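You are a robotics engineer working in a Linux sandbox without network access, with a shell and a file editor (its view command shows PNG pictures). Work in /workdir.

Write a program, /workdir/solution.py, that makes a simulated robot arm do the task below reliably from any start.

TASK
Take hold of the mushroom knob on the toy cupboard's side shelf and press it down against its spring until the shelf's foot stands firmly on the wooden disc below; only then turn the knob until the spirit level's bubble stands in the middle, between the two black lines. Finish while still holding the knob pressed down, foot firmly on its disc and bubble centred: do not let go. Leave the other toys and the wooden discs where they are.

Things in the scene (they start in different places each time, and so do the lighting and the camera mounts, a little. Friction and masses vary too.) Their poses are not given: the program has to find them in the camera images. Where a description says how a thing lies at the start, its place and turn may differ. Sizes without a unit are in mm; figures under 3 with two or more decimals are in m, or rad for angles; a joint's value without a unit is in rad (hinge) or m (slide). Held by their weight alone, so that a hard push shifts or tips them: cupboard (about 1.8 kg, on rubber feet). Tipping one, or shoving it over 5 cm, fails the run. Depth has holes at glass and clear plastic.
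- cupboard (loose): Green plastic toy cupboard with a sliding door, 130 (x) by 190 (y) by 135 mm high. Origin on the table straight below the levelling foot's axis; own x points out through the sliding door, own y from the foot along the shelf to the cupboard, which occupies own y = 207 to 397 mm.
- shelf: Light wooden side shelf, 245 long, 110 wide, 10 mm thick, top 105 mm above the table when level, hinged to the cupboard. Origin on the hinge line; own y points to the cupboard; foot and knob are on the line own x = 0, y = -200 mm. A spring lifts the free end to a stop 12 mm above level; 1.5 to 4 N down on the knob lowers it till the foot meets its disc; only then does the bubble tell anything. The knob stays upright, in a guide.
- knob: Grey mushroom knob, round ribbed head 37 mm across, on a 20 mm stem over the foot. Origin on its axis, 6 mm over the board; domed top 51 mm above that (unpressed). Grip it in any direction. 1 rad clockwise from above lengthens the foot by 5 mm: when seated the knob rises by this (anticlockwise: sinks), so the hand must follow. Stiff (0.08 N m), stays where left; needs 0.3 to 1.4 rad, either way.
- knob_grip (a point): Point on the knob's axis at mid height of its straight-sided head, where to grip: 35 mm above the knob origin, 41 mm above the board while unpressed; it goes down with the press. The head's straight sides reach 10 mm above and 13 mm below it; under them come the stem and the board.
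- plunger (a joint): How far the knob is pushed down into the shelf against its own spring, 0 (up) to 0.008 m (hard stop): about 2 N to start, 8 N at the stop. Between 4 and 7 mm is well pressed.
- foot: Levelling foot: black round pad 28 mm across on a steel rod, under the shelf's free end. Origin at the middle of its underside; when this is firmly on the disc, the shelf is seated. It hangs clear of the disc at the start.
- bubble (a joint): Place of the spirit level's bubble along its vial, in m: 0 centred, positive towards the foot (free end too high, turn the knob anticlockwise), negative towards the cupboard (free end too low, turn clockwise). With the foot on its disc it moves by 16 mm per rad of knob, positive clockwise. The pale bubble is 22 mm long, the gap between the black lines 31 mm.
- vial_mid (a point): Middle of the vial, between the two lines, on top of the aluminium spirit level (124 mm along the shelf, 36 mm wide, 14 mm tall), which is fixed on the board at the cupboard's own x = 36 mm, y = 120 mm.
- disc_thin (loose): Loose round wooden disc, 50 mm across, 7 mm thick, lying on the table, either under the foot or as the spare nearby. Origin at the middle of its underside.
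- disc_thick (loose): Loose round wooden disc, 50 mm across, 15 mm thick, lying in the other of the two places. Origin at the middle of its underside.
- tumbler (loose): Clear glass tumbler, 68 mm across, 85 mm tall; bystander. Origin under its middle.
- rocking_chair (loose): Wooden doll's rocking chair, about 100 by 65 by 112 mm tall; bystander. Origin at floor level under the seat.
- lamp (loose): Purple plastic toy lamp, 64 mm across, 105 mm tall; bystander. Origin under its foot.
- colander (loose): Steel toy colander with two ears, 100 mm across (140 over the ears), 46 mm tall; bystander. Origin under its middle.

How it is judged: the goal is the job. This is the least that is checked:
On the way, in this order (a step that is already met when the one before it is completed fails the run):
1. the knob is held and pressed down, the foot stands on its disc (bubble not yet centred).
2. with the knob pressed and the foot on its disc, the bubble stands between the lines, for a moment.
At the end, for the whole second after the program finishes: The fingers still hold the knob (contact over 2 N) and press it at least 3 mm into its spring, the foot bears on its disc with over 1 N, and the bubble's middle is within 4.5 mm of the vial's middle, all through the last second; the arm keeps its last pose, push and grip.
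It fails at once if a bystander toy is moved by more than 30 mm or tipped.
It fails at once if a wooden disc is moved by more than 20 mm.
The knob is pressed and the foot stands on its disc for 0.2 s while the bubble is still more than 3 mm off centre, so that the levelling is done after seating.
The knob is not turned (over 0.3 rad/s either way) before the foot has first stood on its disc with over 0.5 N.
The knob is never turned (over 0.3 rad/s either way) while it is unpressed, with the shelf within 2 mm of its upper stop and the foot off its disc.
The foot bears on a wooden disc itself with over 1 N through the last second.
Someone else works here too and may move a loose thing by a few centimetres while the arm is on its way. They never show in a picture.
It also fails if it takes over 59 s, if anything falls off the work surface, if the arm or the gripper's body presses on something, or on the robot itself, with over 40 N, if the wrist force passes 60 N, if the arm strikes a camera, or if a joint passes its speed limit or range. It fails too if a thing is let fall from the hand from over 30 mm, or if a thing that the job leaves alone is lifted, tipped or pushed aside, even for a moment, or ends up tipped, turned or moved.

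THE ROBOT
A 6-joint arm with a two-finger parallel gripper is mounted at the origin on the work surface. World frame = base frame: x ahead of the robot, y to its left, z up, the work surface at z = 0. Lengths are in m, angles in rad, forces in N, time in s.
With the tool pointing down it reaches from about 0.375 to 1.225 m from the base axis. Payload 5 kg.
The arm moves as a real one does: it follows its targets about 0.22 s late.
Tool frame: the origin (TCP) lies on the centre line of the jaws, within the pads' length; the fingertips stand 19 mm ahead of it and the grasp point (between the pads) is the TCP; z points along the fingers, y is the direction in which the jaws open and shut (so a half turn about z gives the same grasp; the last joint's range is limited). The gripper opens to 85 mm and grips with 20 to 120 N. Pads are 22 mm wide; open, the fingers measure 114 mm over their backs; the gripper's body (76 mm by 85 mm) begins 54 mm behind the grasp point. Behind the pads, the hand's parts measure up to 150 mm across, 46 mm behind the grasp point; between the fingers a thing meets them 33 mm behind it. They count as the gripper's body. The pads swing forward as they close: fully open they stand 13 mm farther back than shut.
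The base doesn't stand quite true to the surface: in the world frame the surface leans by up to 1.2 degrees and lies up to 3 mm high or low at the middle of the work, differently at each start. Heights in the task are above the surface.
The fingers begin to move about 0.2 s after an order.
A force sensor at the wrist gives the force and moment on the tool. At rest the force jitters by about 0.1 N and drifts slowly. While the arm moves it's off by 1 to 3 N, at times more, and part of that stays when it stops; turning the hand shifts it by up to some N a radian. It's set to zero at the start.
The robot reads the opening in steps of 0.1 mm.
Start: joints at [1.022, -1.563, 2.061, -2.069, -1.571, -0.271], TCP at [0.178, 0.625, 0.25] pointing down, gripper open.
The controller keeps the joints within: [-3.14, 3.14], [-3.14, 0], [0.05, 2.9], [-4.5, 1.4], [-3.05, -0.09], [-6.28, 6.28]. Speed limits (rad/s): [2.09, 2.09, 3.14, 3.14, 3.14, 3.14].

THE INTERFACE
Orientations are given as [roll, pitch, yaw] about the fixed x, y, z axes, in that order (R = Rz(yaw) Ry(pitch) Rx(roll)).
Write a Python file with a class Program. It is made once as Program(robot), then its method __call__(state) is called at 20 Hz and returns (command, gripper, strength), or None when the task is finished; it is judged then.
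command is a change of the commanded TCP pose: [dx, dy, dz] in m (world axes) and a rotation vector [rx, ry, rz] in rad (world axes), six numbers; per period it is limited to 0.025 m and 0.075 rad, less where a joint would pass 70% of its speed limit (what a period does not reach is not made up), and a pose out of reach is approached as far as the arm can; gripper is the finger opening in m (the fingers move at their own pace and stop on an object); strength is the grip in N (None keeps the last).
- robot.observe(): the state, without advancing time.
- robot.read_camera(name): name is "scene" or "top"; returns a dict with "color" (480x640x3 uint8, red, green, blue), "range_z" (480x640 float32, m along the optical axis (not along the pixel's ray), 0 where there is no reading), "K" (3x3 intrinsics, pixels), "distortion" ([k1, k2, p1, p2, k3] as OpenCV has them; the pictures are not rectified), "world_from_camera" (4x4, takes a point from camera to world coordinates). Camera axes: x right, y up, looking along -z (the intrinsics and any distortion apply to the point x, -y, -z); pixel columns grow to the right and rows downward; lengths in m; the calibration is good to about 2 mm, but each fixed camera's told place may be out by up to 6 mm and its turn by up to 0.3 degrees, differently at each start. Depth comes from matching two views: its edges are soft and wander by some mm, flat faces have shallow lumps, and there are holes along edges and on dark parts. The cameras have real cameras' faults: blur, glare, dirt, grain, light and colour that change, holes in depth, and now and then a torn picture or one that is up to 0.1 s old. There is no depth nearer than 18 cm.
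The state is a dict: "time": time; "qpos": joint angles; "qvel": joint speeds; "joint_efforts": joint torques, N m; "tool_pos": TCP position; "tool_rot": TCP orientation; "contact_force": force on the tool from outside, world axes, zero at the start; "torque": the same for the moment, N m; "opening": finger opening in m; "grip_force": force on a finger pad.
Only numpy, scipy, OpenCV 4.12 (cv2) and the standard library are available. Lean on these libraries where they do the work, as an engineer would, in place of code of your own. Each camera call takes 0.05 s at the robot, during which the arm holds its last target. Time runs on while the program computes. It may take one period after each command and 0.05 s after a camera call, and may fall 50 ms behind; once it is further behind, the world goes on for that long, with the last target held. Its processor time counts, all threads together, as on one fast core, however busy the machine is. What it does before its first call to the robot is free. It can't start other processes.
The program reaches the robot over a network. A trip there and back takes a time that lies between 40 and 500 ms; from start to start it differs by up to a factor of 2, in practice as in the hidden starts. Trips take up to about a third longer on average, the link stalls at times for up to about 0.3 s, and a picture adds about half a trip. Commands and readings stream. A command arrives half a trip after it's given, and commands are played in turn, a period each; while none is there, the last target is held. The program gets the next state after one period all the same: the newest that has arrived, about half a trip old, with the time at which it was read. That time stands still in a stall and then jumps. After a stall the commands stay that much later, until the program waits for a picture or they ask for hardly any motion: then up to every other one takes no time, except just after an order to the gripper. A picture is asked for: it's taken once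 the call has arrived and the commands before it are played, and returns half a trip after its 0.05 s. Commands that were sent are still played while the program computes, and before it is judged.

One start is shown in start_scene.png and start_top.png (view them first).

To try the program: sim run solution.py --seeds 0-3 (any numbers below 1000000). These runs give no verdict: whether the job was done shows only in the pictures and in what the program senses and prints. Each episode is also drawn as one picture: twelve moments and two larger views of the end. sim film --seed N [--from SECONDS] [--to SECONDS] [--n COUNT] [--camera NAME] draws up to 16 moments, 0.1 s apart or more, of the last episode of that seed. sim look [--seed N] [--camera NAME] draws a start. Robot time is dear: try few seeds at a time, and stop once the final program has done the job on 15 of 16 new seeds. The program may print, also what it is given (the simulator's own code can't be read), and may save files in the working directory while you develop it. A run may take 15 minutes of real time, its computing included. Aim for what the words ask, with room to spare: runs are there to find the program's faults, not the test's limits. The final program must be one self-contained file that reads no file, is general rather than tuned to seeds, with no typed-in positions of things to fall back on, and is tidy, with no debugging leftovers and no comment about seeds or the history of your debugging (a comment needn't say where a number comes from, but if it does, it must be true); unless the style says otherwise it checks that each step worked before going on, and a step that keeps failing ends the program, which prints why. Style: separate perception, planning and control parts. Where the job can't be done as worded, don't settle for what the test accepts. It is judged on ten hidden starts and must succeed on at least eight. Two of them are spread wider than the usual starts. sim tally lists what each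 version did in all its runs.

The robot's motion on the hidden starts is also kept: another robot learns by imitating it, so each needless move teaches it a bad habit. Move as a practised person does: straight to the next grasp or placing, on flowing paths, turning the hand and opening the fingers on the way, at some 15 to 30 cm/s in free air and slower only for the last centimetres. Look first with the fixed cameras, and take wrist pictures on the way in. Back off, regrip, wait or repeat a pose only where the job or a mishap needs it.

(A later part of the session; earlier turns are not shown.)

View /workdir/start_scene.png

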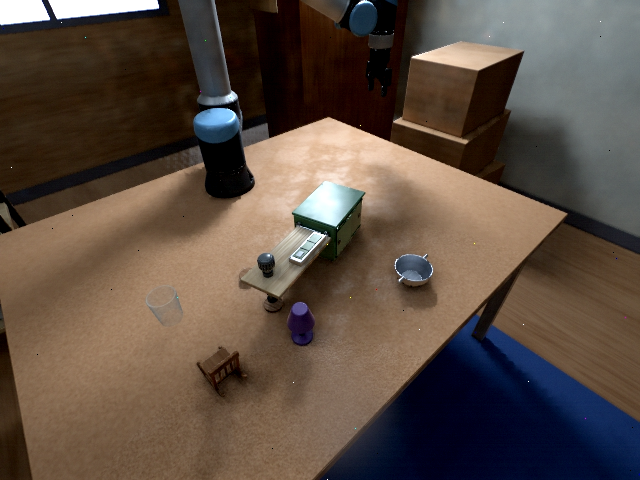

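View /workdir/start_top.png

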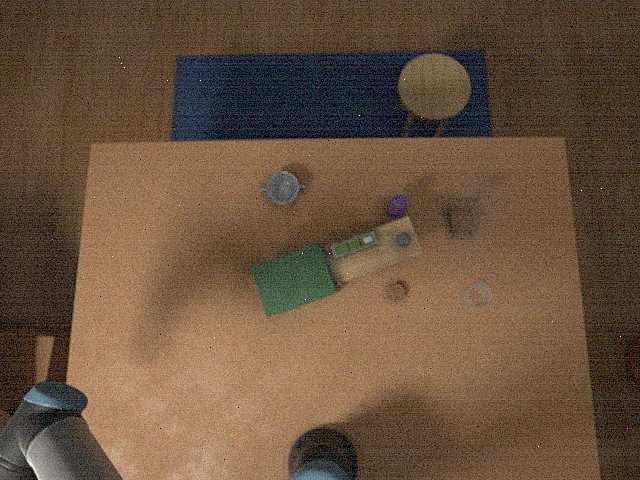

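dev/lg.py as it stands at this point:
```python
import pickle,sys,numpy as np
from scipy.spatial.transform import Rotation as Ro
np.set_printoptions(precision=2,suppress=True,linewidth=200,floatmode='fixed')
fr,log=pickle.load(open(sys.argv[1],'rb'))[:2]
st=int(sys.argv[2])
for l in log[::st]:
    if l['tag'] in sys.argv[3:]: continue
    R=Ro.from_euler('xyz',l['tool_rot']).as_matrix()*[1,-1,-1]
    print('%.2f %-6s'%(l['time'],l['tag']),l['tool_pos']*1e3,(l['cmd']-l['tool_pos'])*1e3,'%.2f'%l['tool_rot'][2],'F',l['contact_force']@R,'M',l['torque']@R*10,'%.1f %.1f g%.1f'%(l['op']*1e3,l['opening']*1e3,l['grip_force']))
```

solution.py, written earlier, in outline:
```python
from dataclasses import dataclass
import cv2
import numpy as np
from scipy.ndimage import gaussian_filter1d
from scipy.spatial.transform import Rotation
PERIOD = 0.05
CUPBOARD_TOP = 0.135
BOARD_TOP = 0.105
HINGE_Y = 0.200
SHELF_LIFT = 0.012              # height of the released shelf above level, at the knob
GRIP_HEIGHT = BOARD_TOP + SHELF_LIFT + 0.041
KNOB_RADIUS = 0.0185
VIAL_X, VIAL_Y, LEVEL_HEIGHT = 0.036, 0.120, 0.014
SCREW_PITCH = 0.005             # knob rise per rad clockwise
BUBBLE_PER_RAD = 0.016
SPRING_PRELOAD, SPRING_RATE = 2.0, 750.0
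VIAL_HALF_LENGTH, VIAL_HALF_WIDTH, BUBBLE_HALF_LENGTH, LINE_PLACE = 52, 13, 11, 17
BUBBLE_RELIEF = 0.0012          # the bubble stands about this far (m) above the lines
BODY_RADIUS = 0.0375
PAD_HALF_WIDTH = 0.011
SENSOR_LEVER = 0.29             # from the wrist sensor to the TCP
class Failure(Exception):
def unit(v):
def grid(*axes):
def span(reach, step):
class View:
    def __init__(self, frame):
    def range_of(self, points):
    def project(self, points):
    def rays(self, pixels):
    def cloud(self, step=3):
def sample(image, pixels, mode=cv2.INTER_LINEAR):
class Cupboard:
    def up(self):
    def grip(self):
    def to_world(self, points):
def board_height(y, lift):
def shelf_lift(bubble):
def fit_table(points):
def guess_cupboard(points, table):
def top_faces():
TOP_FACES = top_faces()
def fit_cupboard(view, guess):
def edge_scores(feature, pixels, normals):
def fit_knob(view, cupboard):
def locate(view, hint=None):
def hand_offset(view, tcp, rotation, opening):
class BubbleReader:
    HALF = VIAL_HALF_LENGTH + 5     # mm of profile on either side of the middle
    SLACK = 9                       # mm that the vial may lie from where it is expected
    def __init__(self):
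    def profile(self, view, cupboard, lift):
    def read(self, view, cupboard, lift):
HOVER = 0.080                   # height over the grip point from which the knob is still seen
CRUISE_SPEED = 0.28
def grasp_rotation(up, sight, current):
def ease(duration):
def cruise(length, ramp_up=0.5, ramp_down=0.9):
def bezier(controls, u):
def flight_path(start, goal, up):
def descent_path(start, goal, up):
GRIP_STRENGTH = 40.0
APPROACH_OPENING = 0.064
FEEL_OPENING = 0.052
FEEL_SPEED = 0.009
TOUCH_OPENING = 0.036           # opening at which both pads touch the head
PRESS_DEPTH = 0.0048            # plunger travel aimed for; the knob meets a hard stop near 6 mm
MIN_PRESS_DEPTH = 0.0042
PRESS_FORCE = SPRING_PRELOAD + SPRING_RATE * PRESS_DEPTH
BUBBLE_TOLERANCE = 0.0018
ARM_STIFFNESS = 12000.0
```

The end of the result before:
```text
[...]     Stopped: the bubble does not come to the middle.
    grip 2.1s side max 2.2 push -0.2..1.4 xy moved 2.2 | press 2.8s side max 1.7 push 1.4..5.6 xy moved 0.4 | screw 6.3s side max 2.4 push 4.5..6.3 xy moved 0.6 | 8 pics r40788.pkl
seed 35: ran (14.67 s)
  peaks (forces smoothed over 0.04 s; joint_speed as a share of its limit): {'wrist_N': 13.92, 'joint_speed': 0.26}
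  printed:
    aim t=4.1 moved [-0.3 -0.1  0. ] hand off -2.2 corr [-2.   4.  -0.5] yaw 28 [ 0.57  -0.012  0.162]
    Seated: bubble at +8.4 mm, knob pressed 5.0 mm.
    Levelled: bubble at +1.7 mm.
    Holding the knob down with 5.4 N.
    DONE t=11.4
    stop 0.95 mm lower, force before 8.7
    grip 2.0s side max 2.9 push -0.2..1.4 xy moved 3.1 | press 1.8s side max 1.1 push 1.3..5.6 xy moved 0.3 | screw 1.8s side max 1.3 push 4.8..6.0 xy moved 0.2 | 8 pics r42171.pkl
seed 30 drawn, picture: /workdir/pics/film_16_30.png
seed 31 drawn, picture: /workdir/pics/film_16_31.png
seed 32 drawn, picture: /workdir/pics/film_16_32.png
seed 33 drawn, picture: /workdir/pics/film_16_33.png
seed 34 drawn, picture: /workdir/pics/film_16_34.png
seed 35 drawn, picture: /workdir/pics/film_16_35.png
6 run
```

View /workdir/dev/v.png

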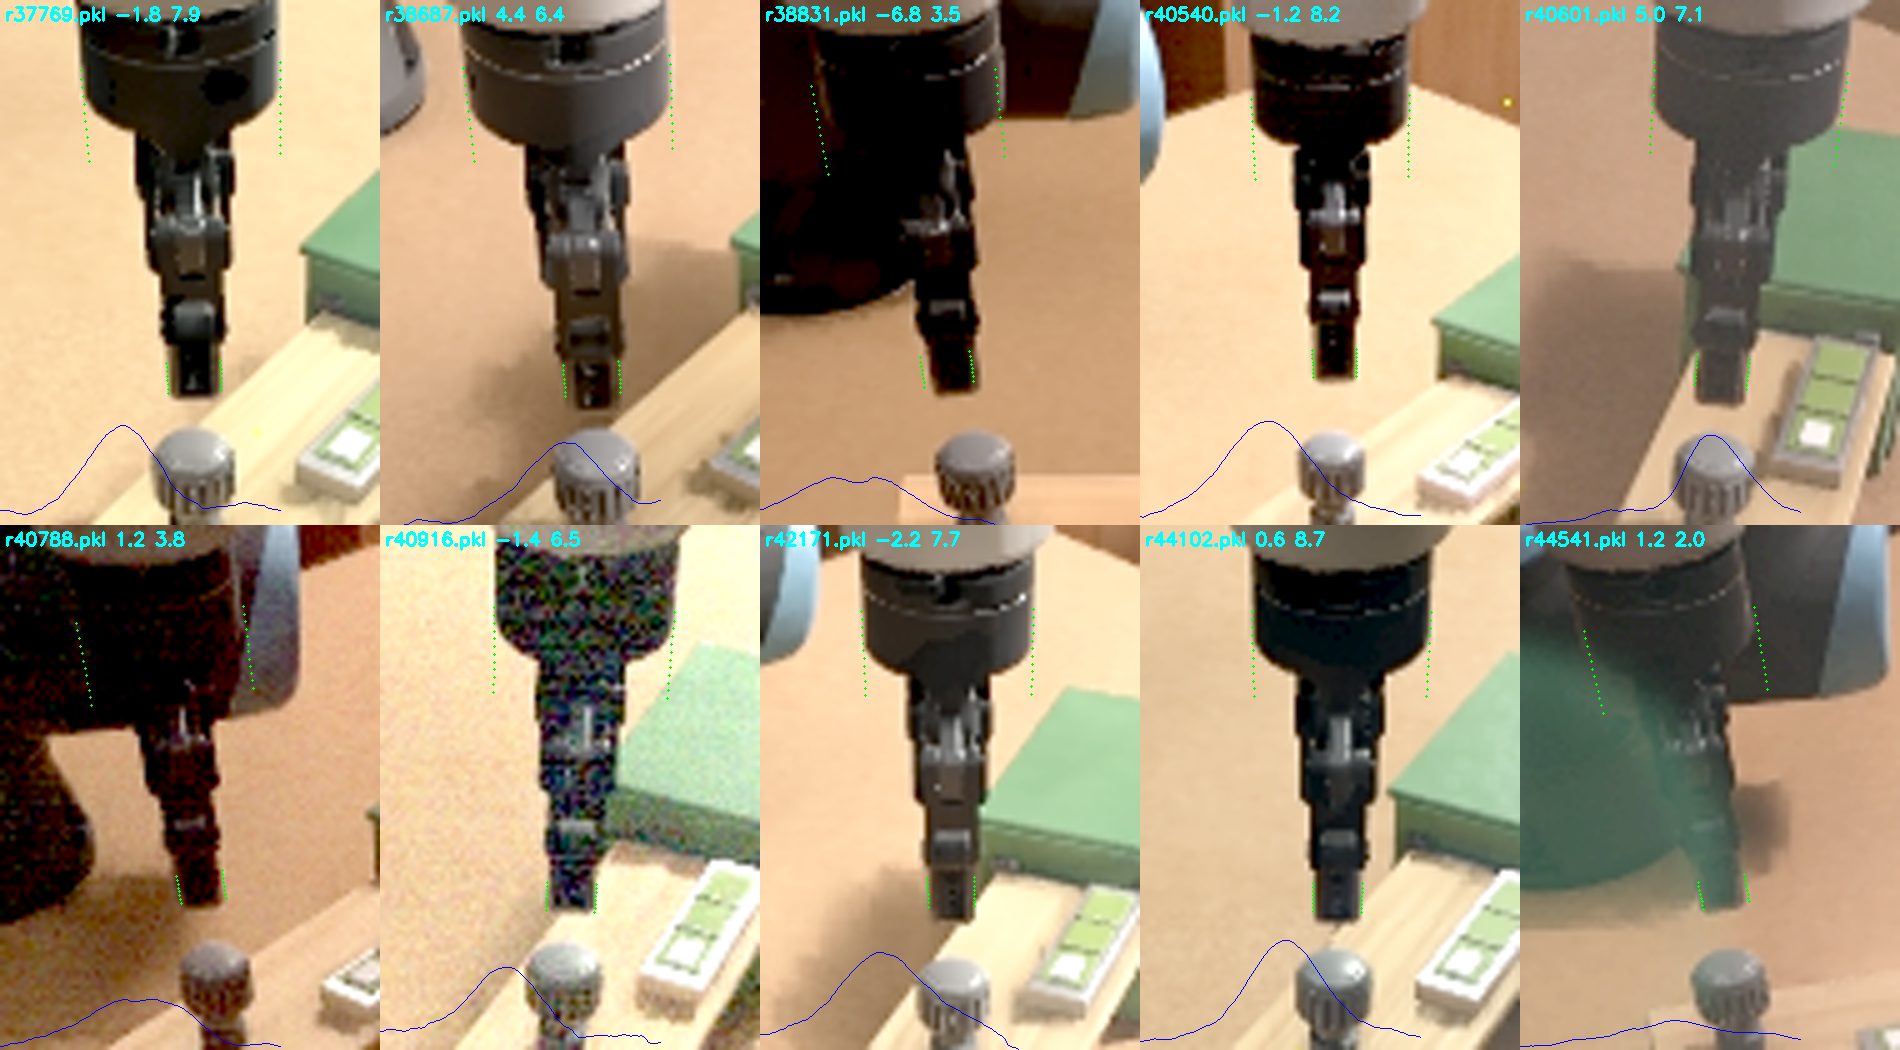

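```bash
cd /workdir; cat > dev/v6.py <<'E'
import sys; sys.path.insert(0,'.')
from solution import *
import pickle
B=BubbleReader(); ims=[]; rows=[]
for p in sys.argv[1:]:
  fr,log=pickle.load(open(p,'rb')); k={'top':locate(View(fr[0]))}; k['scene']=locate(View(fr[1]),k['top'])
  h=[f for f in fr if f['tag']=='follow'][-1]; c0=k['scene']; v=View(h); k['scene']=fit_knob(v,fit_cupboard(v,c0))
  z0=[l for l in log if l['tag']=='press'][0]['tool_pos'][2]; ims=[]; y0=None
  for f in [f for f in fr if f['tag'] in('press','screw','end')]:
    c=k[f['name']]; v=View(f); lift=.017-(z0-f['st']['tool_pos'][2]); y0=y0 or f['st']['tool_rot'][2]
    profile=B.profile(v,c,lift)
    cuts = np.array([profile[start::4][:2 * B.HALF + 1] for start in range(8 * B.SLACK + 1)], float); m=cuts.mean(1, keepdims=True); cuts-=m
    share=(np.tensordot(B.bases, cuts, (2, 1)) ** 2).sum((1, 3))/(cuts ** 2).sum((1, 2)); pl,cut=np.unravel_index(share.argmax(), share.shape)
    fit=B.designs[pl]@np.linalg.lstsq(B.designs[pl], cuts[cut], rcond=None)[0]+m[cut]
    try: b=B.read(v,c,lift)*1e3
    except Failure: b=np.nan
    turned=(f['st']['tool_rot'][2]-y0)*16
    print(p,f['name'].ljust(5),f['tag'].ljust(5),'b %.1f  b+turn %.1f geo %.1f c %.1f share %.3f'%(b,b+turned,lift*3200,cut/4-9,share.max()))
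    im=np.full((135,460,3),255,np.uint8)
    for ch,col in enumerate([(0,0,255),(0,160,0),(255,0,0)]):
        cv2.polylines(im,[np.c_[np.arange(115)*4,133-(cuts[cut]+m[cut])[:,ch]/2].astype(np.int32)],False,col,2); cv2.polylines(im,[np.c_[np.arange(115)*4,133-fit[:,ch]/2].astype(np.int32)],False,col,1)
    x,y=np.meshgrid(VIAL_X+np.arange(-80,80)/4000,VIAL_Y-(np.arange(460)/4-57+cut/4-9)/1000,indexing='ij')
    face=sample(v.rgb,v.project(c.to_world(np.dstack([x,y,board_height(y,lift)+LEVEL_HEIGHT]))),cv2.INTER_NEAREST)[...,::-1].astype(np.uint8)
    cv2.putText(im,'%s %s b %.2f sh %.3f'%(p[5:11],f['name'],b,share.max()),(5,20),0,.6,(0,0,0),2); ims.append(np.vstack([face,im]))
  rows.append(np.hstack((ims+[ims[0]*0]*4)[:4]))
cv2.imwrite('dev/v.png',np.vstack(rows))
E
python3 dev/v6.py data/r40788.pkl data/r37769.pkl data/r40540.pkl data/r44102.pkl data/r42171.pkl data/r38687.pkl
```

View /workdir/dev/v.png

```text
data/r40788.pkl scene press b -8.0  b+turn -8.0 geo -10.1 c 1.8 share 0.965
data/r40788.pkl scene screw b 4.8  b+turn -3.1 geo -2.3 c 2.0 share 0.973
data/r40788.pkl scene screw b -3.0  b+turn -6.4 geo -6.3 c 1.8 share 0.946
data/r40788.pkl scene screw b 2.5  b+turn -3.8 geo -3.7 c 1.8 share 0.970
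data/r40788.pkl scene screw b -2.0  b+turn -6.1 geo -5.7 c 1.8 share 0.949
data/r37769.pkl scene press b 12.8  b+turn 12.8 geo 12.2 c 1.2 share 0.968
data/r37769.pkl scene screw b 2.0  b+turn 14.5 geo 0.1 c 1.0 share 0.960
data/r37769.pkl scene screw b 0.8  b+turn 15.3 geo -1.9 c 1.0 share 0.966
data/r37769.pkl top   end   b 0.7  b+turn 15.2 geo -1.9 c 3.0 share 0.987
data/r37769.pkl scene end   b 0.8  b+turn 15.3 geo -2.0 c 1.0 share 0.966
data/r37769.pkl scene end   b 0.8  b+turn 15.3 geo -2.0 c 1.0 share 0.963
data/r40540.pkl scene press b 9.4  b+turn 9.4 geo 11.5 c 1.5 share 0.925
data/r40540.pkl scene screw b 2.1  b+turn 11.5 geo 2.2 c 1.0 share 0.935
data/r40540.pkl scene screw b 0.9  b+turn 12.1 geo 0.3 c 0.8 share 0.905
data/r40540.pkl top   end   b 2.7  b+turn 13.9 geo 0.3 c -0.5 share 0.840
data/r40540.pkl scene end   b 0.9  b+turn 12.1 geo 0.2 c 1.0 share 0.911
data/r40540.pkl scene end   b 1.1  b+turn 12.3 geo 0.3 c 1.0 share 0.914
data/r44102.pkl scene press b -15.3  b+turn -15.3 geo -18.0 c 1.8 share 0.952
data/r44102.pkl scene screw b 1.5  b+turn -13.7 geo -2.9 c 1.0 share 0.941
data/r44102.pkl top   end   b nan  b+turn nan geo -3.0 c 9.0 share 0.963
data/r44102.pkl scene end   b 1.5  b+turn -13.8 geo -2.9 c 1.0 share 0.943
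data/r44102.pkl scene end   b 1.5  b+turn -13.8 geo -2.9 c 1.0 share 0.942
data/r42171.pkl scene press b 8.4  b+turn 8.4 geo 7.8 c 1.0 share 0.962
data/r42171.pkl scene screw b 1.7  b+turn 10.1 geo -0.1 c -0.5 share 0.945
data/r42171.pkl top   end   b 3.1  b+turn 11.5 geo -0.1 c -0.2 share 0.936
data/r42171.pkl scene end   b 1.7  b+turn 10.1 geo -0.1 c -0.2 share 0.946
data/r42171.pkl scene end   b 1.7  b+turn 10.1 geo -0.2 c -0.2 share 0.947
data/r38687.pkl scene press b 14.2  b+turn 14.2 geo 12.0 c 0.5 share 0.983
data/r38687.pkl scene screw b -0.1  b+turn 14.3 geo -1.2 c 1.2 share 0.969
data/r38687.pkl top   end   b 0.4  b+turn 14.8 geo -1.3 c 1.0 share 0.991
data/r38687.pkl scene end   b 0.2  b+turn 14.6 geo -1.3 c 1.2 share 0.978
data/r38687.pkl scene end   b 0.2  b+turn 14.6 geo -1.3 c 1.2 share 0.979
```

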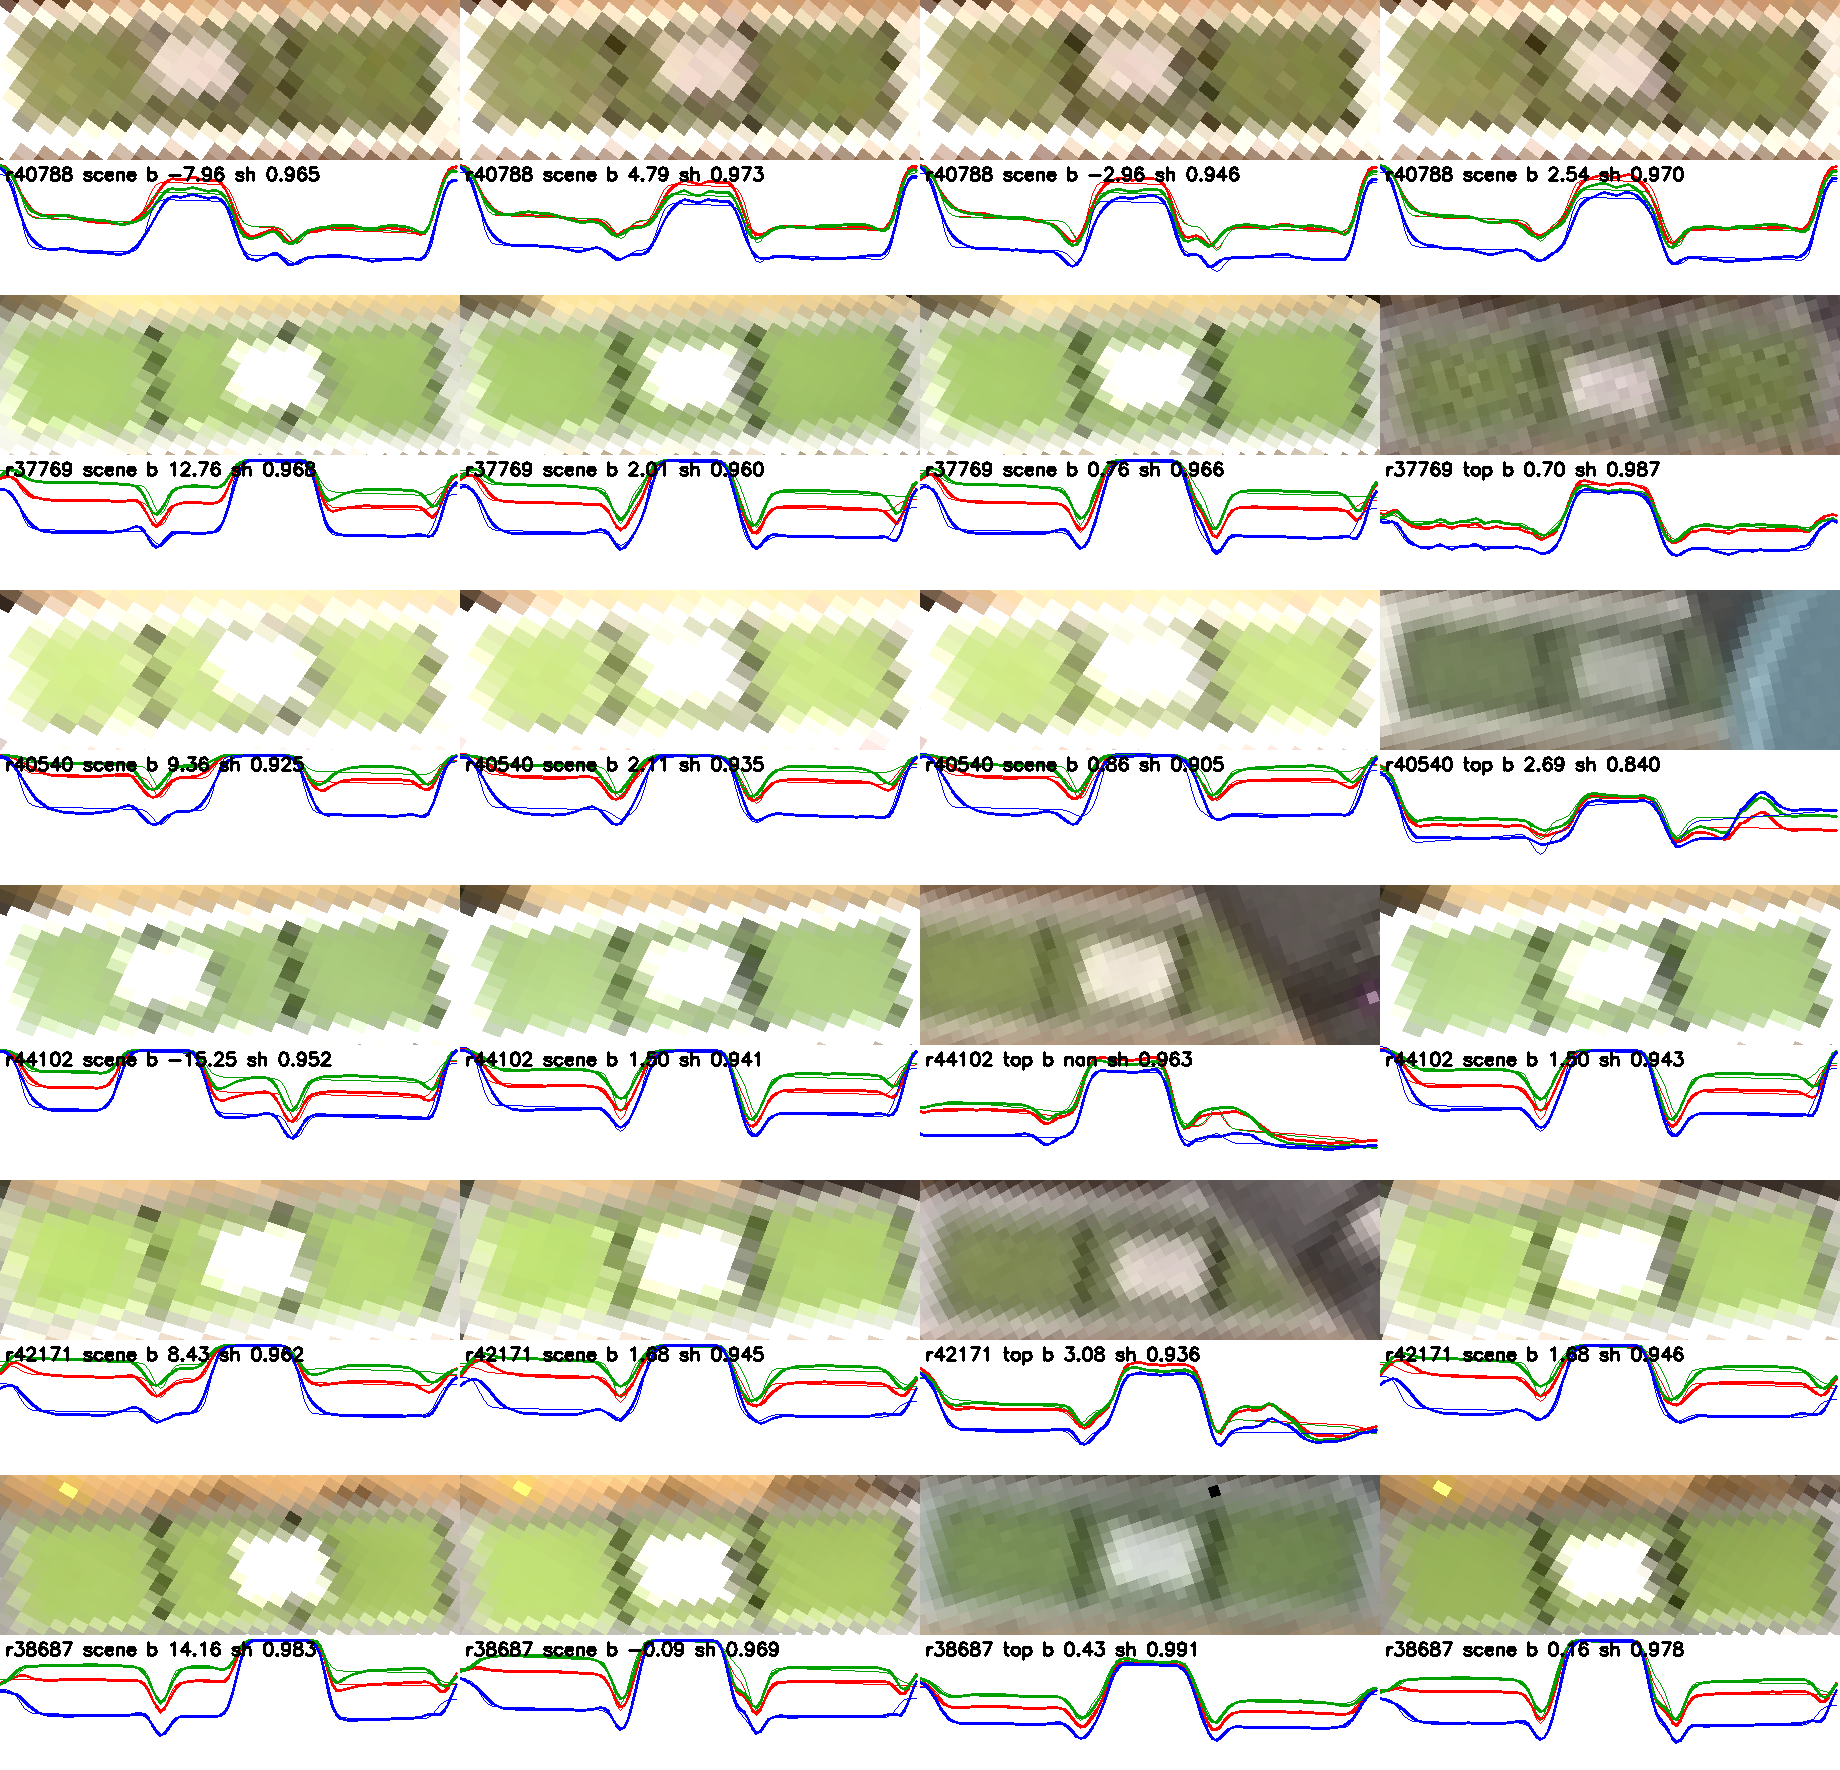

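```bash
cd /workdir; cat > dev/t6.py <<'E'
import sys; sys.path.insert(0,'.')
from solution import *
import pickle
B=BubbleReader()
for p in sys.argv[1:]:
  fr,log=pickle.load(open(p,'rb')); k={'top':locate(View(fr[0]))}; k['scene']=locate(View(fr[1]),k['top'])
  h=[f for f in fr if f['tag']=='follow'][-1]; c0=k['scene']; v=View(h); k['scene']=fit_knob(v,fit_cupboard(v,c0))
  z0=[l for l in log if l['tag']=='press'][0]['tool_pos'][2]; y0=None
  c=k['top']; print(p,'slope %.1f'%((c.to_world(np.array([0,0,0.]))-c.to_world(np.array([0,.2,0])))[2]*1e3),'rest %.1f'%(B.read(View(fr[0]),c,.012)*1e3))
  for f in [f for f in fr if f['tag'] in('press','screw') and f['name']=='scene']:
    c=k[f['name']]; v=View(f); tr=z0-f['st']['tool_pos'][2]; y0=y0 or f['st']['tool_rot'][2]
    try: b=B.read(v,c,.017-tr)*1e3
    except Failure: b=np.nan
    t=f['st']['time']; L=[l['push'] for l in log if -.01<l['time']-t<.3] or [l['push'] for l in log[-4:]]
    print('   turn %.3f b %.1f travel %.2f push %.2f  p=travel-stuff %.2f'%(f['st']['tool_rot'][2]-y0,b,tr*1e3,np.mean(L),tr*1e3-(np.mean(L)-2)/.75))
E
python3 dev/t6.py data/r*.pkl;  python3 dev/lg.py data/r40788.pkl 2 follow descend grip| cut -c1-150
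```

```text
data/r37769.pkl slope -0.3 rest 36.7
   turn 0.000 b 12.8 travel 13.19 push 5.59  p=travel-stuff 8.41
   turn 0.780 b 2.0 travel 16.96 push 5.70  p=travel-stuff 12.03
   turn 0.906 b 0.8 travel 17.61 push 8.96  p=travel-stuff 8.33
data/r38687.pkl slope 2.5 rest 38.7
   turn 0.000 b 14.2 travel 13.26 push 5.49  p=travel-stuff 8.60
   turn 0.900 b -0.1 travel 17.37 push 9.20  p=travel-stuff 7.77
data/r38831.pkl slope 0.8 rest 37.8
   turn 0.000 b 10.3 travel 14.38 push 5.84  p=travel-stuff 9.26
   turn 0.640 b -0.2 travel 17.58 push 8.78  p=travel-stuff 8.54
data/r40540.pkl slope -0.2 rest 37.7
   turn 0.000 b 9.4 travel 13.40 push 5.72  p=travel-stuff 8.44
   turn 0.584 b 2.1 travel 16.32 push 5.53  p=travel-stuff 11.61
   turn 0.700 b 0.9 travel 16.90 push 8.34  p=travel-stuff 8.45
data/r40601.pkl slope 1.7 rest 38.3
   turn 0.000 b 18.3 travel 11.73 push 5.59  p=travel-stuff 6.94
   turn 1.077 b nan travel 16.99 push 5.46  p=travel-stuff 12.37
   turn 1.078 b nan travel 16.97 push 5.46  p=travel-stuff 12.36
   turn 1.078 b nan travel 16.99 push 5.46  p=travel-stuff 12.38
   turn 1.078 b nan travel 17.02 push 5.46  p=travel-stuff 12.41
data/r40788.pkl slope -0.4 rest 38.1
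   turn 0.000 b -8.0 travel 20.17 push 5.67  p=travel-stuff 15.28
   turn -0.496 b 4.8 travel 17.71 push 5.60  p=travel-stuff 12.92
   turn -0.214 b -3.0 travel 18.96 push 5.52  p=travel-stuff 14.27
   turn -0.398 b 2.5 travel 18.15 push 5.62  p=travel-stuff 13.32
   turn -0.256 b -2.0 travel 18.78 push 5.78  p=travel-stuff 13.74
data/r40916.pkl slope -2.3 rest 37.3
   turn 0.000 b 13.8 travel 12.18 push 5.64  p=travel-stuff 7.33
   turn 0.780 b 2.3 travel 16.00 push 8.93  p=travel-stuff 6.76
data/r42171.pkl slope -2.3 rest 38.3
   turn 0.000 b 8.4 travel 14.57 push 5.53  p=travel-stuff 9.87
   turn 0.526 b 1.7 travel 17.04 push 8.84  p=travel-stuff 7.92
data/r44102.pkl slope -0.3 rest 38.6
   turn 0.000 b -15.3 travel 22.63 push 5.57  p=travel-stuff 17.86
   turn -0.952 b 1.5 travel 17.92 push 8.72  p=travel-stuff 8.97
data/r44541.pkl slope 2.3 rest 38.3
   turn 0.000 b -6.4 travel 19.96 push 5.71  p=travel-stuff 15.01
   turn -0.000 b -6.4 travel 19.97 push 5.71  p=travel-stuff 15.02
   turn -0.000 b -6.2 travel 19.95 push 5.71  p=travel-stuff 15.00
   turn -0.000 b -6.4 travel 19.98 push 5.71  p=travel-stuff 15.03
   turn 0.000 b -6.2 travel 19.99 push 5.71  p=travel-stuff 15.04
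   turn -0.000 b -6.2 travel 19.97 push 5.65  p=travel-stuff 15.11
   turn -0.374 b 0.8 travel 18.15 push 5.71  p=travel-stuff 13.20
   turn -0.375 b 1.1 travel 18.14 push 5.71  p=travel-stuff 13.19
   turn -0.375 b 1.1 travel 18.15 push 5.71  p=travel-stuff 13.20
   turn -0.375 b 1.1 travel 18.16 push 5.71  p=travel-stuff 13.21
   turn -0.375 b 1.1 travel 18.17 push 5.71  p=travel-stuff 13.22
   turn -0.375 b 1.1 travel 18.14 push 5.71  p=travel-stuff 13.19
7.72 press  [440.62 -67.17 156.50] [-0.08  0.03 -0.62] 1.04 F [-0.02  0.58  1.75] M [1.39 0.50 0.00] 24.0 34.9 g39.7
7.82 press  [440.61 -67.17 156.54] [-0.08  0.04 -2.06] 1.04 F [0.05 0.78 1.71] M [ 2.29  0.44 -0.05] 24.0 34.9 g39.7
7.92 press  [440.59 -67.17 156.53] [-0.08  0.04 -4.05] 1.04 F [0.23 0.97 1.72] M [ 2.07  0.39 -0.08] 24.0 34.9 g39.7
8.02 press  [440.61 -67.17 156.25] [-0.11  0.05 -4.93] 1.04 F [0.16 0.60 1.95] M [ 2.06  0.18 -0.13] 24.0 34.9 g39.7
8.12 press  [440.63 -67.18 155.45] [-0.14  0.06 -4.59] 1.04 F [0.07 0.25 2.31] M [1.50 0.61 0.13] 24.0 34.9 g39.7
8.22 press  [440.62 -67.20 154.06] [-0.13  0.09 -3.81] 1.04 F [-0.70  0.66  2.24] M [1.04 1.07 0.08] 24.0 34.9 g39.7
8.32 press  [440.58 -67.17 152.64] [-0.10  0.06 -3.63] 1.04 F [0.06 0.30 2.18] M [0.55 1.38 0.01] 24.0 34.9 g39.7
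8.42 press  [440.60 -67.21 151.71] [-0.12  0.10 -3.94] 1.04 F [-0.34  0.79  2.45] M [ 0.41  1.35 -0.01] 24.0 34.9 g39.7
8.52 press  [440.60 -67.20 150.98] [-0.13  0.08 -3.93] 1.04 F [-0.45  0.41  2.64] M [0.52 1.66 0.06] 24.0 34.9 g39.7
8.62 press  [440.61 -67.23 150.06] [-0.14  0.12 -3.84] 1.04 F [-0.91  0.07  2.18] M [0.36 1.85 0.06] 24.0 34.9 g39.7
8.72 press  [440.63 -67.23 148.98] [-0.17  0.12 -3.82] 1.04 F [-0.63  0.44  2.31] M [ 0.12  2.40 -0.04] 24.0 34.9 g39.7
8.82 press  [440.63 -67.25 148.05] [-0.18  0.13 -3.73] 1.04 F [-0.37  0.23  2.75] M [0.04 2.37 0.10] 24.0 34.9 g39.7
8.92 press  [440.62 -67.25 147.16] [-0.18  0.13 -3.56] 1.04 F [-0.71 -0.23  2.64] M [-0.28  2.82  0.08] 24.0 34.9 g39.7
9.02 press  [440.62 -67.26 146.24] [-0.19  0.13 -3.43] 1.04 F [-0.99 -0.32  2.89] M [-0.34  3.07 -0.06] 24.0 34.9 g39.8
9.12 press  [440.61 -67.25 145.31] [-0.19  0.11 -3.40] 1.04 F [-1.19  0.00  2.70] M [-0.45  3.26 -0.00] 24.0 34.9 g39.8
9.22 press  [440.61 -67.28 144.50] [-0.20  0.12 -3.37] 1.04 F [-0.90  0.20  3.10] M [-0.61  3.53  0.00] 24.0 34.9 g39.8
9.32 press  [440.62 -67.30 143.72] [-0.21  0.13 -3.18] 1.04 F [-1.07  0.11  3.02] M [-0.82  3.79  0.01] 24.0 34.9 g39.8
9.42 press  [440.62 -67.31 142.91] [-0.22  0.12 -3.33] 1.04 F [-1.49 -0.27  2.48] M [-1.02  3.96 -0.07] 24.0 34.9 g39.8
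9.52 press  [440.62 -67.33 142.10] [-0.24  0.12 -3.34] 1.04 F [-1.03 -0.77  2.98] M [-1.17  4.24  0.10] 24.0 34.9 g39.8
9.62 press  [440.60 -67.36 141.37] [-0.23  0.14 -3.01] 1.04 F [-1.55 -0.32  3.44] M [-1.31  4.26  0.06] 24.0 34.9 g39.8
9.72 press  [440.62 -67.38 140.60] [-0.25  0.14 -2.68] 1.04 F [-1.29 -0.57  3.22] M [-1.32  4.70 -0.03] 24.0 34.9 g39.9
9.82 press  [440.63 -67.41 139.81] [-0.27  0.14 -2.74] 1.04 F [-1.11 -1.06  3.26] M [-1.53  4.69  0.02] 24.0 34.9 g39.9
9.92 press  [440.59 -67.39 139.15] [-0.24  0.11 -2.73] 1.04 F [-1.40 -0.33  3.75] M [-1.05  4.19  0.08] 24.0 34.9 g39.9
10.02 press  [440.60 -67.43 138.64] [-0.25  0.13 -2.32] 1.04 F [-1.30 -0.30  4.60] M [-0.34  4.21  0.10] 24.0 34.9 g40.0
10.12 press  [440.61 -67.49 138.02] [-0.28  0.17 -1.82] 1.04 F [-1.19  0.07  4.37] M [0.27 4.23 0.06] 24.0 34.9 g40.0
10.22 press  [440.63 -67.49 137.38] [-0.31  0.16 -1.51] 1.04 F [-0.99  0.24  4.76] M [0.35 4.09 0.07] 24.0 34.9 g40.0
10.32 press  [440.62 -67.52 136.94] [-0.31  0.17 -1.12] 1.04 F [-1.49 -0.23  5.39] M [ 0.58  3.91 -0.06] 24.0 34.9 g40.1
10.42 press  [440.64 -67.55 136.74] [-0.35  0.19 -0.75] 1.04 F [-1.23  0.33  5.71] M [0.78 3.94 0.08] 24.0 34.9 g40.1
10.75 screw  [440.61 -67.59 136.32] [-0.33  0.22 -0.30] 1.04 F [-1.34  0.01  5.84] M [0.98 3.59 0.12] 24.0 34.9 g40.1
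10.85 screw  [440.63 -67.64 136.38] [-0.37  0.25 -0.26] 1.04 F [-1.31  0.19  5.70] M [0.86 3.62 0.03] 24.0 34.9 g40.1
10.95 screw  [440.60 -67.60 136.36] [-0.34  0.20 -0.08] 1.04 F [-1.20  0.02  5.80] M [ 0.91  3.54 -0.03] 24.0 34.9 g40.1
11.05 screw  [440.60 -67.61 136.39] [-0.36  0.20  0.10] 1.03 F [-1.33  0.21  5.69] M [0.80 3.64 0.63] 24.0 34.9 g40.1
11.15 screw  [440.58 -67.63 136.43] [-0.34  0.21  0.31] 1.02 F [-1.20 -0.16  5.44] M [1.06 3.51 0.86] 24.0 34.9 g40.1
11.25 screw  [440.58 -67.62 136.55] [-0.35  0.19  0.47] 1.00 F [-0.84  1.72  6.20] M [1.30 3.51 0.88] 24.0 34.9 g40.1
11.35 screw  [440.52 -67.64 136.67] [-0.32  0.19  0.63] 0.97 F [-1.09  0.10  5.84] M [2.06 3.65 1.05] 24.0 34.9 g40.1
11.45 screw  [440.51 -67.61 136.88] [-0.33  0.16  0.71] 0.93 F [-0.87  1.43  5.66] M [2.65 3.64 0.86] 24.0 34.9 g40.1
11.55 screw  [440.49 -67.63 137.12] [-0.33  0.17  0.73] 0.88 F [-1.13  1.23  6.03] M [2.98 3.68 0.88] 24.0 34.9 g40.1
11.65 screw  [440.43 -67.61 137.35] [-0.30  0.15  0.74] 0.83 F [-2.43  1.39  5.71] M [3.54 4.06 1.08] 24.0 34.9 g40.1
11.75 screw  [440.41 -67.60 137.62] [-0.31  0.14  0.65] 0.77 F [-2.08  1.37  5.07] M [4.33 4.03 0.97] 24.0 34.9 g40.1
11.85 screw  [440.37 -67.60 137.87] [-0.30  0.15  0.53] 0.72 F [-0.98  0.93  5.96] M [4.68 4.10 0.92] 24.0 34.9 g40.1
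11.95 screw  [440.33 -67.59 138.13] [-0.30  0.14  0.34] 0.66 F [-1.94  1.39  6.10] M [5.04 4.05 1.09] 24.0 34.9 g40.1
12.05 screw  [440.32 -67.58 138.35] [-0.32  0.14  0.13] 0.62 F [-1.20  0.79  5.82] M [5.34 4.13 0.89] 24.0 34.9 g40.1
12.15 screw  [440.27 -67.58 138.51] [-0.31  0.15 -0.03] 0.59 F [-0.95  1.74  5.67] M [5.46 3.94 0.90] 24.0 34.9 g40.2
12.25 screw  [440.27 -67.58 138.64] [-0.34  0.17 -0.16] 0.56 F [-1.39  1.21  6.04] M [5.24 3.72 0.91] 24.0 34.9 g40.1
12.35 screw  [440.20 -67.55 138.68] [-0.31  0.16 -0.21] 0.55 F [-1.12  1.13  5.67] M [5.11 3.58 0.84] 24.0 34.9 g40.2
12.68 screw  [440.13 -67.52 138.73] [-0.26  0.14 -0.33] 0.54 F [-0.79  1.08  5.76] M [4.50 2.93 0.90] 24.0 34.9 g40.1
12.78 screw  [440.12 -67.54 138.74] [-0.28  0.17 -0.47] 0.54 F [-0.84  1.24  5.59] M [4.45 2.86 0.92] 24.0 34.9 g40.1
12.88 screw  [440.11 -67.52 138.74] [-0.30  0.17 -0.65] 0.54 F [-0.61  1.33  5.75] M [4.24 2.72 0.75] 24.0 34.9 g40.1
12.98 screw  [440.13 -67.53 138.73] [-0.34  0.19 -0.86] 0.55 F [-0.56  0.95  5.53] M [ 3.90  2.23 -0.27] 24.0 34.9 g40.2
13.08 screw  [440.11 -67.50 138.64] [-0.33  0.17 -0.99] 0.57 F [-0.73  1.10  5.82] M [ 3.15  2.03 -0.67] 24.0 34.9 g40.1
13.18 screw  [440.10 -67.53 138.52] [-0.34  0.20 -1.07] 0.60 F [-0.52  0.75  5.47] M [ 2.52  1.63 -0.87] 24.0 34.9 g40.1
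13.28 screw  [440.11 -67.54 138.38] [-0.36  0.22 -1.11] 0.63 F [-0.20  0.02  5.93] M [ 1.79  1.47 -0.74] 24.0 34.9 g40.1
13.38 screw  [440.12 -67.54 138.19] [-0.37  0.22 -1.05] 0.67 F [-0.79  0.08  6.31] M [ 0.81  1.17 -0.66] 24.0 34.9 g40.1
13.48 screw  [440.12 -67.58 138.03] [-0.38  0.26 -0.96] 0.71 F [-0.30  0.55  5.76] M [ 0.08  0.97 -0.81] 24.0 34.9 g40.1
13.58 screw  [440.10 -67.56 137.82] [-0.35  0.24 -0.76] 0.75 F [-0.45 -0.47  5.90] M [-0.68  0.88 -0.72] 24.0 34.9 g40.1
13.68 screw  [440.13 -67.59 137.69] [-0.39  0.27 -0.63] 0.78 F [ 0.03 -0.35  5.58] M [-1.28  0.95 -0.75] 24.0 34.9 g40.1
13.78 screw  [440.14 -67.59 137.59] [-0.40  0.27 -0.53] 0.81 F [-0.10 -0.87  5.37] M [-1.46  0.66 -0.72] 24.0 34.9 g40.1
13.88 screw  [440.13 -67.57 137.53] [-0.39  0.25 -0.47] 0.82 F [ 0.02 -0.41  5.63] M [-1.61  0.72 -0.64] 24.0 34.9 g40.1
14.21 screw  [440.13 -67.58 137.50] [-0.39  0.25 -0.37] 0.83 F [-0.13 -0.72  5.54] M [-1.49  0.79 -0.71] 24.0 34.9 g40.1
14.31 screw  [440.13 -67.57 137.49] [-0.38  0.24 -0.25] 0.83 F [-0.09 -0.49  5.69] M [-1.63  0.75 -0.88] 24.0 34.9 g40.1
14.41 screw  [440.15 -67.60 137.51] [-0.40  0.27 -0.12] 0.82 F [-0.19 -0.58  5.46] M [-1.47  0.77 -0.59] 24.0 34.9 g40.1
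14.51 screw  [440.14 -67.58 137.53] [-0.39  0.24  0.03] 0.82 F [-0.19 -0.42  5.70] M [-0.88  1.15  0.47] 24.0 34.9 g40.1
14.61 screw  [440.11 -67.58 137.57] [-0.36  0.24  0.16] 0.80 F [-0.55 -0.39  5.70] M [-0.33  1.30  0.91] 24.0 34.9 g40.1
14.71 screw  [440.09 -67.55 137.67] [-0.34  0.21  0.19] 0.78 F [-0.63  0.72  5.65] M [0.15 1.36 1.00] 24.0 34.9 g40.1
14.81 screw  [440.10 -67.55 137.84] [-0.35  0.21  0.11] 0.75 F [-0.44  0.66  5.37] M [0.77 1.42 0.93] 24.0 34.9 g40.1
14.91 screw  [440.06 -67.54 137.96] [-0.31  0.20  0.02] 0.72 F [0.05 1.11 5.79] M [1.21 1.41 0.94] 24.0 34.9 g40.1
15.01 screw  [440.04 -67.52 138.09] [-0.30  0.19 -0.11] 0.69 F [0.09 0.30 5.49] M [1.90 1.64 1.05] 24.0 34.9 g40.1
15.11 screw  [440.04 -67.52 138.20] [-0.32  0.18 -0.22] 0.67 F [-0.73  0.65  5.47] M [1.95 1.59 0.93] 24.0 34.9 g40.1
15.21 screw  [440.04 -67.51 138.27] [-0.32  0.18 -0.28] 0.65 F [-0.58  0.47  5.43] M [2.13 1.70 1.20] 24.0 34.9 g40.1
15.21 screw  [440.04 -67.51 138.27] [-0.32  0.18 -0.28] 0.65 F [-0.58  0.47  5.43] M [2.13 1.70 1.20] 24.0 34.9 g40.1
15.21 screw  [440.04 -67.51 138.27] [-0.32  0.18 -0.28] 0.65 F [-0.58  0.47  5.43] M [2.13 1.70 1.20] 24.0 34.9 g40.1
15.82 screw  [440.03 -67.52 138.34] [-0.33  0.20 -0.39] 0.64 F [-0.42  0.58  5.75] M [2.21 1.50 0.96] 24.0 34.9 g40.1
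15.92 screw  [440.03 -67.53 138.36] [-0.33  0.20 -0.49] 0.64 F [-0.47  0.66  5.76] M [2.12 1.54 0.94] 24.0 34.9 g40.1
16.02 screw  [440.00 -67.53 138.33] [-0.32  0.21 -0.59] 0.64 F [-0.46  0.58  5.82] M [2.29 1.57 0.80] 24.0 34.9 g40.1
16.12 screw  [440.02 -67.52 138.33] [-0.35  0.20 -0.74] 0.64 F [-0.60  0.44  6.01] M [1.86 1.41 0.25] 24.0 34.9 g40.1
16.22 screw  [440.01 -67.52 138.27] [-0.35  0.21 -0.83] 0.65 F [0.16 0.32 5.72] M [ 1.36  0.98 -0.61] 24.0 34.9 g40.1
16.32 screw  [440.00 -67.53 138.18] [-0.34  0.21 -0.85] 0.67 F [-0.69  0.43  5.09] M [ 0.93  0.81 -0.86] 24.0 34.9 g40.1
16.42 screw  [440.02 -67.55 138.09] [-0.36  0.24 -0.81] 0.70 F [-0.73  0.56  5.30] M [ 0.57  0.74 -0.83] 24.0 34.9 g40.1
16.52 screw  [440.03 -67.55 137.97] [-0.37  0.23 -0.71] 0.72 F [0.53 0.48 5.71] M [-0.28  0.58 -0.69] 24.0 34.9 g40.1
16.62 screw  [440.04 -67.55 137.85] [-0.38  0.23 -0.59] 0.75 F [ 0.19 -0.47  6.35] M [-0.62  0.50 -0.67] 24.0 34.9 g40.1
16.72 screw  [440.04 -67.58 137.78] [-0.38  0.26 -0.51] 0.77 F [ 0.01 -0.25  5.88] M [-1.05  0.52 -0.85] 24.0 34.9 g40.1
16.82 run    [440.03 -67.55 137.71] [-0.37  0.24 -0.44] 0.78 F [ 0.16 -0.25  5.93] M [-0.98  0.43 -0.64] 24.0 34.9 g40.1
```

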